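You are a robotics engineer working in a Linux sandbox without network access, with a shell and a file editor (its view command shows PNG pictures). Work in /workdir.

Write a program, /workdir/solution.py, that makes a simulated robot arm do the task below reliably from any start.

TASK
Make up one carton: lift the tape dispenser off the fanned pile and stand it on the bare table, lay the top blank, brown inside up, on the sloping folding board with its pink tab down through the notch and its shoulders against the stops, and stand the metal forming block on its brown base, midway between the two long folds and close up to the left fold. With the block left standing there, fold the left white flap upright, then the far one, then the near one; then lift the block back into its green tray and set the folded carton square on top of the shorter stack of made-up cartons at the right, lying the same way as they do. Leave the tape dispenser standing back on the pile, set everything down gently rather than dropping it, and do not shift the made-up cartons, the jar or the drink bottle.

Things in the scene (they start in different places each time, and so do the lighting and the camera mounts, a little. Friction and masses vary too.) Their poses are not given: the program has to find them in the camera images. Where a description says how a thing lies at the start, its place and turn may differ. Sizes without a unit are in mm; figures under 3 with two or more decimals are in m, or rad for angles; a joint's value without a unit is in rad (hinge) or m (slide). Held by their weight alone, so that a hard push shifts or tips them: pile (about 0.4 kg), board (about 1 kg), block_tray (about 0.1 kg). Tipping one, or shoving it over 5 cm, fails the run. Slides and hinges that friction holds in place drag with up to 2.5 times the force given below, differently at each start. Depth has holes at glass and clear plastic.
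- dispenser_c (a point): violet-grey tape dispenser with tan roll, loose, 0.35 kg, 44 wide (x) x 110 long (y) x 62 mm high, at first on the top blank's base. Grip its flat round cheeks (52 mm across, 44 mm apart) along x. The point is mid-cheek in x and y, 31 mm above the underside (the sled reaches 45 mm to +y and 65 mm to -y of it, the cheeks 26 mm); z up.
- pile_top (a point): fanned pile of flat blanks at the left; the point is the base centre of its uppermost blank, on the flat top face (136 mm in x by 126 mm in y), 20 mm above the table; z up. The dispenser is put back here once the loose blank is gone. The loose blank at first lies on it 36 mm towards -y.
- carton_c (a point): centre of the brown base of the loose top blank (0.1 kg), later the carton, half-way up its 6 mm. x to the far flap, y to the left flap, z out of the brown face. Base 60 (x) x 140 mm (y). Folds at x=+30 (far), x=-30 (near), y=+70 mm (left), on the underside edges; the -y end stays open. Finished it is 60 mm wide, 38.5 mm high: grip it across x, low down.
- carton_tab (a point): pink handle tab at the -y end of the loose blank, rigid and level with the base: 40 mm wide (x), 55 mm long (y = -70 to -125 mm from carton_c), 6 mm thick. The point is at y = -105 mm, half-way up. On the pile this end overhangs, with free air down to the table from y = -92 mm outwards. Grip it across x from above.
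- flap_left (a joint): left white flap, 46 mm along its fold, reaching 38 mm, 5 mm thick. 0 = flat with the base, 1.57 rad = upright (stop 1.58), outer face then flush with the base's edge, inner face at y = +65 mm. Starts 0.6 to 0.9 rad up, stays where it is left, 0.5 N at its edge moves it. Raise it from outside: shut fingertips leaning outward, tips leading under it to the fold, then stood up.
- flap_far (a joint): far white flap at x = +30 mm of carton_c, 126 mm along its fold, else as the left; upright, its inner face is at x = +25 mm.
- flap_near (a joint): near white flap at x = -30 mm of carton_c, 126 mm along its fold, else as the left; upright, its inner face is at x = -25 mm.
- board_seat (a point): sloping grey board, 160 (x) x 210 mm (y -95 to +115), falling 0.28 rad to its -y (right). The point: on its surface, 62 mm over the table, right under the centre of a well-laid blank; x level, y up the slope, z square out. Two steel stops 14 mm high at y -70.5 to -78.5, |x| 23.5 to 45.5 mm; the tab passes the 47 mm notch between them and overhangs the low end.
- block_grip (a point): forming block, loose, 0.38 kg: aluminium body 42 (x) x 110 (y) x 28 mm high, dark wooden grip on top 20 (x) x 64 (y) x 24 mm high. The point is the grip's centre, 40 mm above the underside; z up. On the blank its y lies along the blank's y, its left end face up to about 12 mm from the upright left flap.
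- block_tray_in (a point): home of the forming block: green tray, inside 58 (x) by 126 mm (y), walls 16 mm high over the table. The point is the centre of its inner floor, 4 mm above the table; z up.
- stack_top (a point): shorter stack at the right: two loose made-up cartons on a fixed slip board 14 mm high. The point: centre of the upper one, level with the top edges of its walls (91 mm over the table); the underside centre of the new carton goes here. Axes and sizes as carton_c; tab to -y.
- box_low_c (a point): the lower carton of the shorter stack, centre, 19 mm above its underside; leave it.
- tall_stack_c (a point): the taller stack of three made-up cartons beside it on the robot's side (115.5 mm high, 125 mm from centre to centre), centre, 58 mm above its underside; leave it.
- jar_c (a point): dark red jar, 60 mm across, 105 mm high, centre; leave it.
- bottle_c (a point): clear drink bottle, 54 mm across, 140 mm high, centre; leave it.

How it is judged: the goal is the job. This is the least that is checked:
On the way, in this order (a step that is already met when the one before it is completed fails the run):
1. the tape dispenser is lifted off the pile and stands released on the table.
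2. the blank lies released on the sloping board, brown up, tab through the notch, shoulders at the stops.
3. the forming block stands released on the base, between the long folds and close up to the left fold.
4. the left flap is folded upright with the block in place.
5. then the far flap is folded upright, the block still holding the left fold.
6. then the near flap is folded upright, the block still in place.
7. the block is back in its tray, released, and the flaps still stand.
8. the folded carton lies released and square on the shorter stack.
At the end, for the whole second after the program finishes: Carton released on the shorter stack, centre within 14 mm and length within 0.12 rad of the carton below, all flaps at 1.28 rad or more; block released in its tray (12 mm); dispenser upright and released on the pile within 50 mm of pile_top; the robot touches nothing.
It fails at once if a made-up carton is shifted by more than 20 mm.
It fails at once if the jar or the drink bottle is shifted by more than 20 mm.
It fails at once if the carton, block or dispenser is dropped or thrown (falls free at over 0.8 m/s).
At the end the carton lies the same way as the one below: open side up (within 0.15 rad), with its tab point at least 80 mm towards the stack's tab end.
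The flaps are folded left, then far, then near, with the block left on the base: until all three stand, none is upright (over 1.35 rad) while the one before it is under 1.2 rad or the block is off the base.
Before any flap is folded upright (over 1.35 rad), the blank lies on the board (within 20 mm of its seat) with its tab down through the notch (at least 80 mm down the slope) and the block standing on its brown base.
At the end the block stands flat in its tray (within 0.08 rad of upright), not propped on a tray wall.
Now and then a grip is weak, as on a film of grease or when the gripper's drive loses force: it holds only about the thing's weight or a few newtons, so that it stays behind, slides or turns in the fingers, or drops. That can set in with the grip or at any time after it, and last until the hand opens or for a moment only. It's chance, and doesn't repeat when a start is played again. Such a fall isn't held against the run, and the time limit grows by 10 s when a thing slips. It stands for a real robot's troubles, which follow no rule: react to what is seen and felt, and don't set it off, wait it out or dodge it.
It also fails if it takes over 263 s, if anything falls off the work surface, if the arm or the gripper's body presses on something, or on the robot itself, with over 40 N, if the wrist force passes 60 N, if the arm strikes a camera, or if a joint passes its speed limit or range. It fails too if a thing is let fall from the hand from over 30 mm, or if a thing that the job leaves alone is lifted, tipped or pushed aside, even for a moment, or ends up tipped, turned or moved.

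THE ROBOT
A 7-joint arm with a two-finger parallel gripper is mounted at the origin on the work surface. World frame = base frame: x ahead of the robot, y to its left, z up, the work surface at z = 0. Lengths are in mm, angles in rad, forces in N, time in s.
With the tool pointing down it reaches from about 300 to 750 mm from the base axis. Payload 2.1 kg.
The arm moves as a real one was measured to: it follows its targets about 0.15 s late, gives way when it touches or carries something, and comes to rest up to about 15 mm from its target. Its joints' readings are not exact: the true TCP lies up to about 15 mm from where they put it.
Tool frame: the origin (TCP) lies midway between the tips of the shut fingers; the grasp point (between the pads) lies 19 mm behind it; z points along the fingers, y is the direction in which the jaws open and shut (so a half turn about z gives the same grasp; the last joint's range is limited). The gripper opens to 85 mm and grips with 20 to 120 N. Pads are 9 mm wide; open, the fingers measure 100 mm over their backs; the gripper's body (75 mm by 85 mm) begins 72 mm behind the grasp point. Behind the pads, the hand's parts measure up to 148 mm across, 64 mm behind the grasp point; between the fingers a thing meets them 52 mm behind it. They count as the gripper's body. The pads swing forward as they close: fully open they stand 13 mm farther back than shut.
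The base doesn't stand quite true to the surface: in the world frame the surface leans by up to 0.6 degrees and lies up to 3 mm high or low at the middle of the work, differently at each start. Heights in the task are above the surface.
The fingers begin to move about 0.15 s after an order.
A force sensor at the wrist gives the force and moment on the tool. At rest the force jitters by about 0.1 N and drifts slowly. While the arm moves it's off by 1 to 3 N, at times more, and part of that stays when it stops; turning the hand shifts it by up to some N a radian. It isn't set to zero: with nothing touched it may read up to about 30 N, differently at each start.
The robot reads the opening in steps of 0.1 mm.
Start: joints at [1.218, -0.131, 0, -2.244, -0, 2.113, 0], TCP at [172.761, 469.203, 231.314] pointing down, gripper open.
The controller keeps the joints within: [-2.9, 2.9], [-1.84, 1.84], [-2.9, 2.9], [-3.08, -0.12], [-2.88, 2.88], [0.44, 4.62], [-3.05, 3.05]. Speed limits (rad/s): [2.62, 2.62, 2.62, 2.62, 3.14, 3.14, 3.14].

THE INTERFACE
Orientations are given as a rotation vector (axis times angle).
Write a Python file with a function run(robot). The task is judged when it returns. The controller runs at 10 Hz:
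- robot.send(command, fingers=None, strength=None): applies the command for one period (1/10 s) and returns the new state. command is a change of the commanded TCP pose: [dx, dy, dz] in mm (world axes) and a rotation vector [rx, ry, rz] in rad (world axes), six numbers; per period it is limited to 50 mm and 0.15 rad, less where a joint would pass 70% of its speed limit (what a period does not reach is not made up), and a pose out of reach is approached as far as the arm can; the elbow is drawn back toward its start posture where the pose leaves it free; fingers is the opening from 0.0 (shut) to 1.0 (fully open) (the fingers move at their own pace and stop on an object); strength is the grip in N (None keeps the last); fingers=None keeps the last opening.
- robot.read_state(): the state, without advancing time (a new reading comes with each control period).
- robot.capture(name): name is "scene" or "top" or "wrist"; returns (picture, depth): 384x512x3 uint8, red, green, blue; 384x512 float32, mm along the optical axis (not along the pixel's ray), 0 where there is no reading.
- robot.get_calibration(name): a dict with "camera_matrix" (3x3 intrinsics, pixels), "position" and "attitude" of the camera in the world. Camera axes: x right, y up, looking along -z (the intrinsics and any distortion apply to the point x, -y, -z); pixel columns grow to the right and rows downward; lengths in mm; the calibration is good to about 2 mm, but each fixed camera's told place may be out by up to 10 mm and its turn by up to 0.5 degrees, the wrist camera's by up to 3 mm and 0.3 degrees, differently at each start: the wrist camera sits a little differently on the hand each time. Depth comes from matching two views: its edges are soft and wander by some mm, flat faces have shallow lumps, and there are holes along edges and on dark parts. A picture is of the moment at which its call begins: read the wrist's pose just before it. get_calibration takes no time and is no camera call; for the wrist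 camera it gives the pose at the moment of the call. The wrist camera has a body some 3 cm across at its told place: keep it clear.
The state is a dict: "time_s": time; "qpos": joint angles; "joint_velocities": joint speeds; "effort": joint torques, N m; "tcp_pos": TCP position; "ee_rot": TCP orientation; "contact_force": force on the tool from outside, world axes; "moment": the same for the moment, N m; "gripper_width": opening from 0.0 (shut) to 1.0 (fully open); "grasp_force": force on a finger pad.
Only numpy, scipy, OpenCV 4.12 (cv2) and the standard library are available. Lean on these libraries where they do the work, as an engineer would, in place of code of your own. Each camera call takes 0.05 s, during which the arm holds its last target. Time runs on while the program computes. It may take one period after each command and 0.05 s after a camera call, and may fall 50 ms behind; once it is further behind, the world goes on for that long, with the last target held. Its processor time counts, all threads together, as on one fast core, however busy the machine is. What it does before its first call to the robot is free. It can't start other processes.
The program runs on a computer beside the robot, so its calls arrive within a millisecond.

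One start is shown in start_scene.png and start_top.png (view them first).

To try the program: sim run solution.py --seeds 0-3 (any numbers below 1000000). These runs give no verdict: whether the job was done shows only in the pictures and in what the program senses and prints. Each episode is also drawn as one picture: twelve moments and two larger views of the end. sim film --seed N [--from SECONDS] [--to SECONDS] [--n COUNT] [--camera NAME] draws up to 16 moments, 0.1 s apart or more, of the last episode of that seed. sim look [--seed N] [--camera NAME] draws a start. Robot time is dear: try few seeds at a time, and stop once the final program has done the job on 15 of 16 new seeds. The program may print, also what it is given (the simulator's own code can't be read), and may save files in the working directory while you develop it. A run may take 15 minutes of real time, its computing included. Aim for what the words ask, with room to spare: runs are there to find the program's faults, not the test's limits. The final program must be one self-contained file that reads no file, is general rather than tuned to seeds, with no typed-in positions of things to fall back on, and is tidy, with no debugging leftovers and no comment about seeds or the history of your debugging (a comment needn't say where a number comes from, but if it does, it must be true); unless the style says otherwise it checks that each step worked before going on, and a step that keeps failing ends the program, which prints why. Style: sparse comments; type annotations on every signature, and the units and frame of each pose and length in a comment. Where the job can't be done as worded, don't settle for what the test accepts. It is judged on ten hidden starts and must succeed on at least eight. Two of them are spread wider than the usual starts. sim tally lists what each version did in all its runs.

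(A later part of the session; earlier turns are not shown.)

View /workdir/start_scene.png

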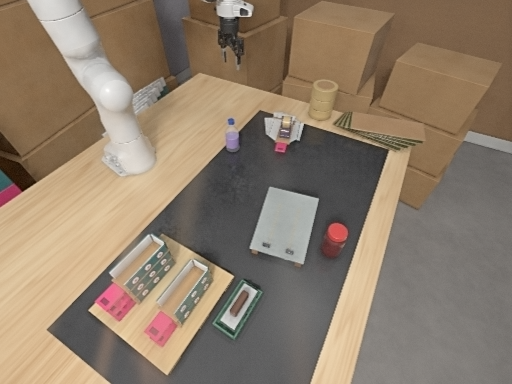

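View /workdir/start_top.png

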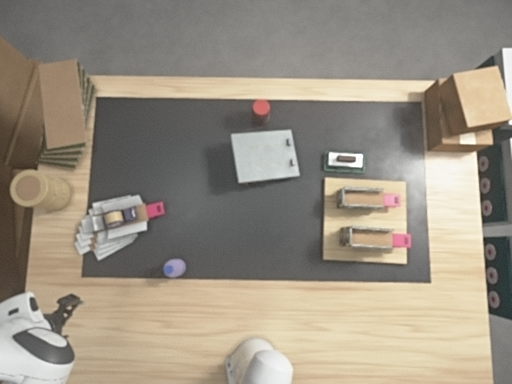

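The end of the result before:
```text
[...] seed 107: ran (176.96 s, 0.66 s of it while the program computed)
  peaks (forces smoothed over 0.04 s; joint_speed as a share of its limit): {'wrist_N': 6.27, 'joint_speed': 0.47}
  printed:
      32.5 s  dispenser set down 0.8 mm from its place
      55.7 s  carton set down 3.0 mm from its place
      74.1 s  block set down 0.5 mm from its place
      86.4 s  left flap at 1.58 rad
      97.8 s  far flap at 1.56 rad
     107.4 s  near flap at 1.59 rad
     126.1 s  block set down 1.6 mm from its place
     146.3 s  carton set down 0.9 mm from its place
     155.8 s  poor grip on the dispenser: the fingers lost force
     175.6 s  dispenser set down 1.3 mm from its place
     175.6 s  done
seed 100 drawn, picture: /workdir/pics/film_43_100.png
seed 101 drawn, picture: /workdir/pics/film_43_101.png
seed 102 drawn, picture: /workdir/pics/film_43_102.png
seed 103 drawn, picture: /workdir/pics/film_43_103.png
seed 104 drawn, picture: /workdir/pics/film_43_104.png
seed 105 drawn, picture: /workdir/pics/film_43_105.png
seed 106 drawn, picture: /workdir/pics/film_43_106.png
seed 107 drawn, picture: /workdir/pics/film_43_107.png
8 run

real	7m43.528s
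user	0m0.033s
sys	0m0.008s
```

```bash
cd /workdir && md5sum solution.py && sim run solution.py --seeds 108-115 2>&1 | tee final_108.txt | cut -c1-220
```

```text
8c6117bbb2ff35e78c5babad1d753f8a  solution.py
seed 108: ran (162.39 s, 0.59 s of it while the program computed)
  peaks (forces smoothed over 0.04 s; joint_speed as a share of its limit): {'wrist_N': 6.51, 'joint_speed': 0.46}
  printed:
      31.2 s  dispenser set down 1.1 mm from its place
      52.8 s  carton set down 0.6 mm from its place
      71.5 s  block set down 0.6 mm from its place
      83.4 s  left flap at 1.57 rad
      95.1 s  far flap at 1.56 rad
     105.7 s  near flap at 1.58 rad
     124.5 s  block set down 1.6 mm from its place
     143.1 s  carton set down 0.8 mm from its place
     161.0 s  dispenser set down 0.8 mm from its place
     161.0 s  done
seed 109: ran (170.94 s, 0.64 s of it while the program computed)
  peaks (forces smoothed over 0.04 s; joint_speed as a share of its limit): {'wrist_N': 8.62, 'joint_speed': 0.41}
  printed:
      30.3 s  dispenser set down 0.8 mm from its place
      52.7 s  carton set down 0.5 mm from its place
      70.4 s  block set down 0.8 mm from its place
      81.3 s  left flap at 1.59 rad
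      92.3 s  far flap at 1.55 rad
     103.1 s  near flap at 1.60 rad
     111.4 s  poor grip on the block: it left the fingers
     130.2 s  block set down 1.1 mm from its place
     151.4 s  carton set down 0.4 mm from its place
     169.6 s  dispenser set down 0.8 mm from its place
     169.6 s  done
seed 110: ran (163.32 s, 0.62 s of it while the program computed)
  peaks (forces smoothed over 0.04 s; joint_speed as a share of its limit): {'wrist_N': 9.59, 'joint_speed': 0.45}
  printed:
      30.3 s  dispenser set down 1.0 mm from its place
      52.5 s  carton set down 1.4 mm from its place
      70.6 s  block set down 0.4 mm from its place
      82.4 s  left flap at 1.57 rad
      93.3 s  far flap at 1.56 rad
     104.5 s  near flap at 1.58 rad
     122.5 s  block set down 0.7 mm from its place
     143.3 s  carton set down 0.5 mm from its place
     162.0 s  dispenser set down 1.1 mm from its place
     162.0 s  done
seed 111: ran (162.93 s, 0.63 s of it while the program computed)
  peaks (forces smoothed over 0.04 s; joint_speed as a share of its limit): {'wrist_N': 6.42, 'joint_speed': 0.49}
  printed:
      30.8 s  dispenser set down 0.4 mm from its place
      52.4 s  carton set down 0.9 mm from its place
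      70.9 s  block set down 0.7 mm from its place
      82.7 s  left flap at 1.58 rad
      94.2 s  far flap at 1.56 rad
     105.4 s  near flap at 1.54 rad
     123.6 s  block set down 1.1 mm from its place
     143.5 s  carton set down 0.5 mm from its place
     161.6 s  dispenser set down 0.5 mm from its place
     161.6 s  done
seed 112: ran (182.68 s, 0.53 s of it while the program computed)
  peaks (forces smoothed over 0.04 s; joint_speed as a share of its limit): {'wrist_N': 6.76, 'joint_speed': 0.46}
  printed:
      30.2 s  dispenser set down 0.8 mm from its place
      38.8 s  poor grip on the carton: it moved in the fingers
      64.8 s  carton set down 0.3 mm from its place
      71.7 s  poor grip on the block: 31 N at 18 mm
      92.1 s  block set down 0.8 mm from its place
     102.7 s  left flap at 1.59 rad
     113.6 s  far flap at 1.58 rad
     123.6 s  near flap at 1.57 rad
     141.2 s  block set down 1.6 mm from its place
     160.2 s  carton set down 1.2 mm from its place
     181.3 s  dispenser set down 1.9 mm from its place
     181.3 s  done
seed 113: ran (172.3 s, 0.5 s of it while the program computed)
  peaks (forces smoothed over 0.04 s; joint_speed as a share of its limit): {'wrist_N': 8.83, 'joint_speed': 0.46}
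  printed:
      33.0 s  dispenser set down 1.0 mm from its place
      56.5 s  carton set down 1.4 mm from its place
      77.1 s  block set down 0.4 mm from its place
      88.8 s  left flap at 1.57 rad
     100.4 s  far flap at 1.56 rad
     110.3 s  near flap at 1.58 rad
     129.5 s  block set down 1.6 mm from its place
     150.7 s  carton set down 0.8 mm from its place
     170.9 s  dispenser set down 0.7 mm from its place
     170.9 s  done
seed 114: ran (182.04 s, 0.59 s of it while the program computed)
  peaks (forces smoothed over 0.04 s; joint_speed as a share of its limit): {'wrist_N': 6.51, 'joint_speed': 0.48}
  printed:
      19.0 s  poor grip on the dispenser: 10 N at 44 mm
      39.9 s  dispenser set down 1.3 mm from its place
      62.3 s  carton set down 0.2 mm from its place
      81.2 s  block set down 0.9 mm from its place
      91.9 s  left flap at 1.57 rad
     102.9 s  far flap at 1.56 rad
     113.7 s  near flap at 1.46 rad
     123.7 s  near flap at 1.59 rad
     142.0 s  block set down 0.2 mm from its place
     161.6 s  carton set down 0.4 mm from its place
     180.7 s  dispenser set down 0.7 mm from its place
     180.7 s  done
seed 115: ran (161.47 s, 0.47 s of it while the program computed)
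  peaks (forces smoothed over 0.04 s; joint_speed as a share of its limit): {'wrist_N': 7.26, 'joint_speed': 0.46}
  printed:
      31.8 s  dispenser set down 0.2 mm from its place
      53.9 s  carton set down 0.6 mm from its place
      71.5 s  block set down 0.8 mm from its place
      82.2 s  left flap at 1.58 rad
      91.8 s  far flap at 1.58 rad
     102.8 s  near flap at 1.58 rad
     120.5 s  block set down 0.8 mm from its place
     140.8 s  carton set down 1.1 mm from its place
     160.1 s  dispenser set down 0.8 mm from its place
     160.1 s  done
seed 108 drawn, picture: /workdir/pics/film_51_108.png
seed 109 drawn, picture: /workdir/pics/film_51_109.png
seed 110 drawn, picture: /workdir/pics/film_51_110.png
seed 111 drawn, picture: /workdir/pics/film_51_111.png
seed 112 drawn, picture: /workdir/pics/film_51_112.png
seed 113 drawn, picture: /workdir/pics/film_51_113.png
seed 114 drawn, picture: /workdir/pics/film_51_114.png
seed 115 drawn, picture: /workdir/pics/film_51_115.png
8 run
```

```bash
cd /workdir && python3 -c "
import cv2,glob,numpy as np
fs=sorted(glob.glob('pics/film_43_10?.png'))+sorted(glob.glob('pics/film_51_1??.png'))
print(len(fs),cv2.imread(fs[0]).shape)
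for k in range(4):
    ims=[]
    for f in fs[4*k:4*k+4]:
        im=cv2.imread(f)[675:].copy();cv2.putText(im,f[-7:-4],(10,60),0,1,(0,255,255),2);ims.append(im)
    cv2.imwrite(f'end{k}.png',np.vstack(ims))
"; sim tally | tail -20
```

View /workdir/end0.png

```text
16 (1125, 1200, 3)
versions 1-17: 24 runs
version 18, dev_2.py: 1 runs, on seeds 2; peak wrist force 52 N, highest fall 68 mm, largest shift of a thing to be left alone 0 mm
version 19, dev_7.py: 1 runs, on seeds 7; peak wrist force 11 N, highest fall 68 mm, largest shift of a thing to be left alone 0 mm
version 20, dev_11.py: 1 runs, on seeds 11; peak wrist force 6 N, highest fall 0 mm, largest shift of a thing to be left alone 0 mm
version 21, dev_10.py: 1 runs, on seeds 10; peak wrist force 10 N, highest fall 42 mm, largest shift of a thing to be left alone 0 mm
version 22, dev_9.py: 1 runs, on seeds 9; peak wrist force 7 N, highest fall 59 mm, largest shift of a thing to be left alone 0 mm
version 23, dev_30.py: 1 runs, on seeds 30; peak wrist force 6 N, highest fall 3 mm, largest shift of a thing to be left alone 0 mm
version 24, dev_27.py: 1 runs, on seeds 27; peak wrist force 10 N, highest fall 0 mm, largest shift of a thing to be left alone 0 mm
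version 25, dev_22.py: 1 runs, on seeds 22; peak wrist force 8 N, highest fall 58 mm, largest shift of a thing to be left alone 0 mm
version 26, dev_31.py: 1 runs, on seeds 31; peak wrist force 8 N, highest fall 0 mm, largest shift of a thing to be left alone 0 mm
version 27, dev_30.py: 1 runs, on seeds 30; peak wrist force 6 N, highest fall 0 mm, largest shift of a thing to be left alone 0 mm
version 28, dev_24.py: 1 runs, on seeds 24; peak wrist force 7 N, highest fall 0 mm, largest shift of a thing to be left alone 0 mm
version 29, solution.py as it stands: 16 runs, on seeds 100-115; peak wrist force 10 N, highest fall 0 mm, largest shift of a thing to be left alone 0 mm
```

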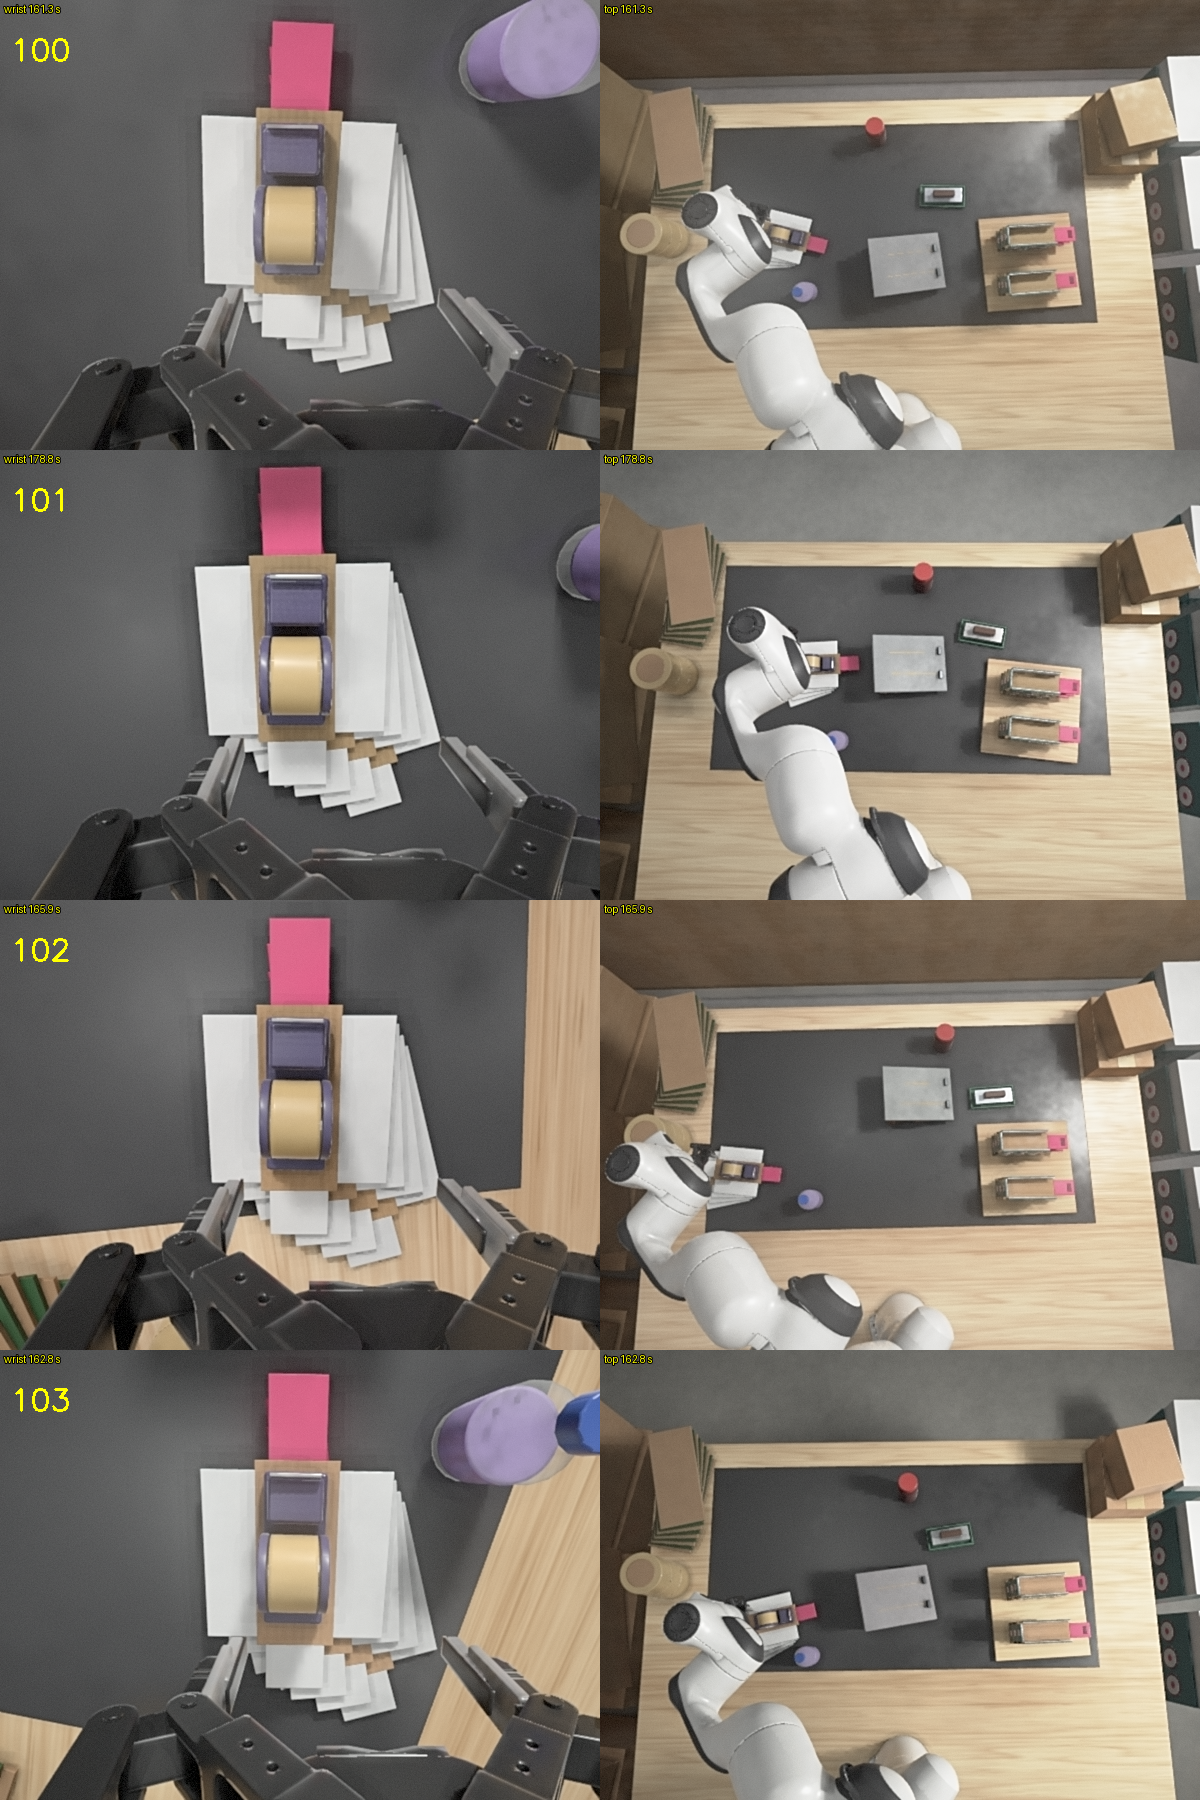

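```bash
cd /workdir && python3 -c "
import cv2,glob,numpy as np
fs=(sorted(glob.glob('pics/film_43_10?.png'))+sorted(glob.glob('pics/film_51_1??.png')))[4:]
ims=[]
for f in fs:
    im=cv2.imread(f)[675+60:675+380,600:].copy();cv2.putText(im,f[-7:-4],(10,30),0,1,(0,255,255),2);ims.append(im)
cv2.imwrite('end1.png',np.vstack([np.hstack(ims[3*k:3*k+3]) for k in range(4)]))
"; grep -nE "open\(|imwrite|pickle|seed|debug" solution.py; head -20 solution.py
```

View /workdir/end1.png

```text
"""Make up one carton.

Lengths are in mm, angles in rad, forces in N. A pose is a 4x4 matrix; "world" is the base frame.
The top camera gives rough places. The wrist camera calibrates the joints' readings, measures each thing
before it is gripped, in the fingers and after it is set down, and measures the flaps.
"""
from dataclasses import dataclass
from typing import Any, Callable, Optional, Sequence

import cv2
import numpy as np
from scipy import ndimage, optimize
from scipy.spatial.transform import Rotation

Array = np.ndarray


class Failure(Exception):
    """A step that cannot be completed."""
```

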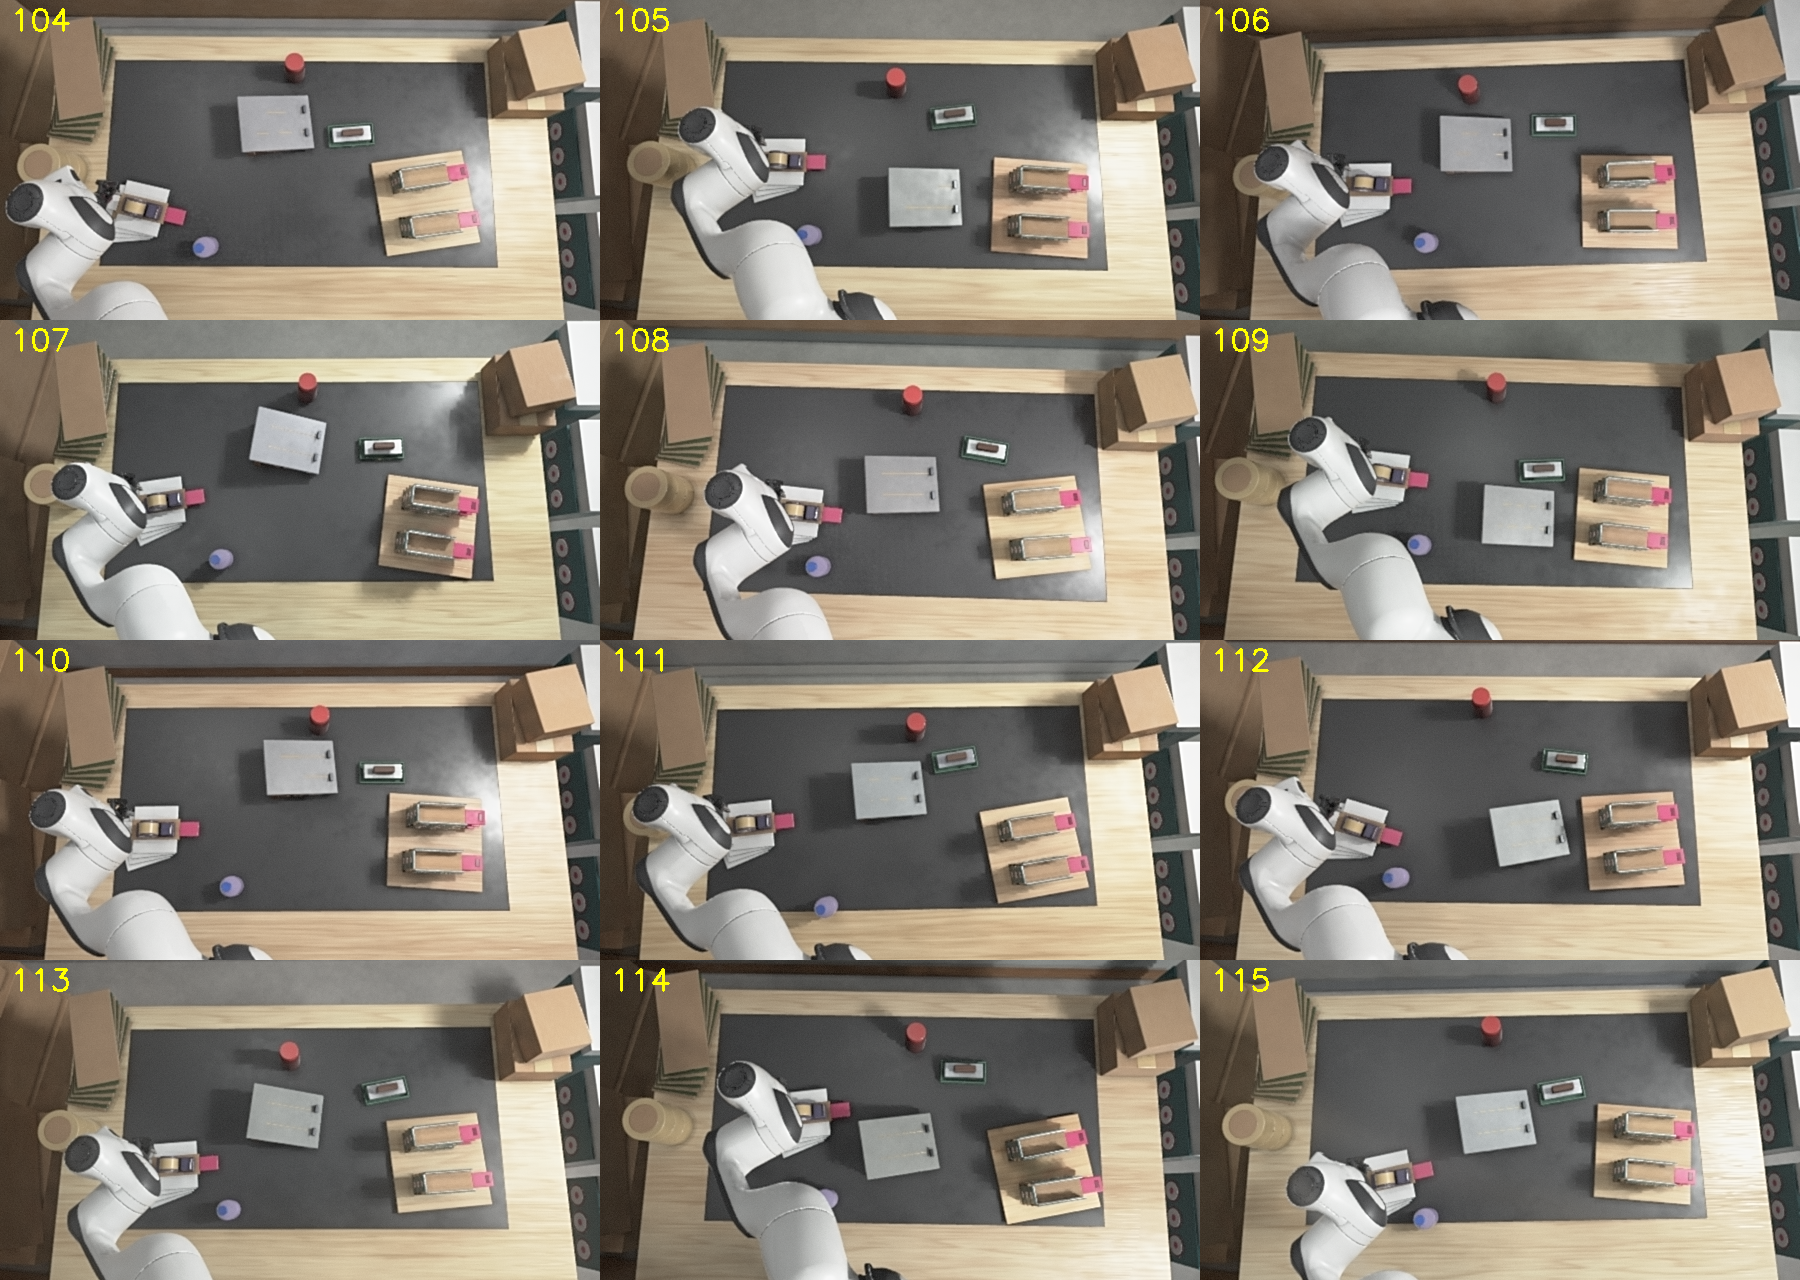

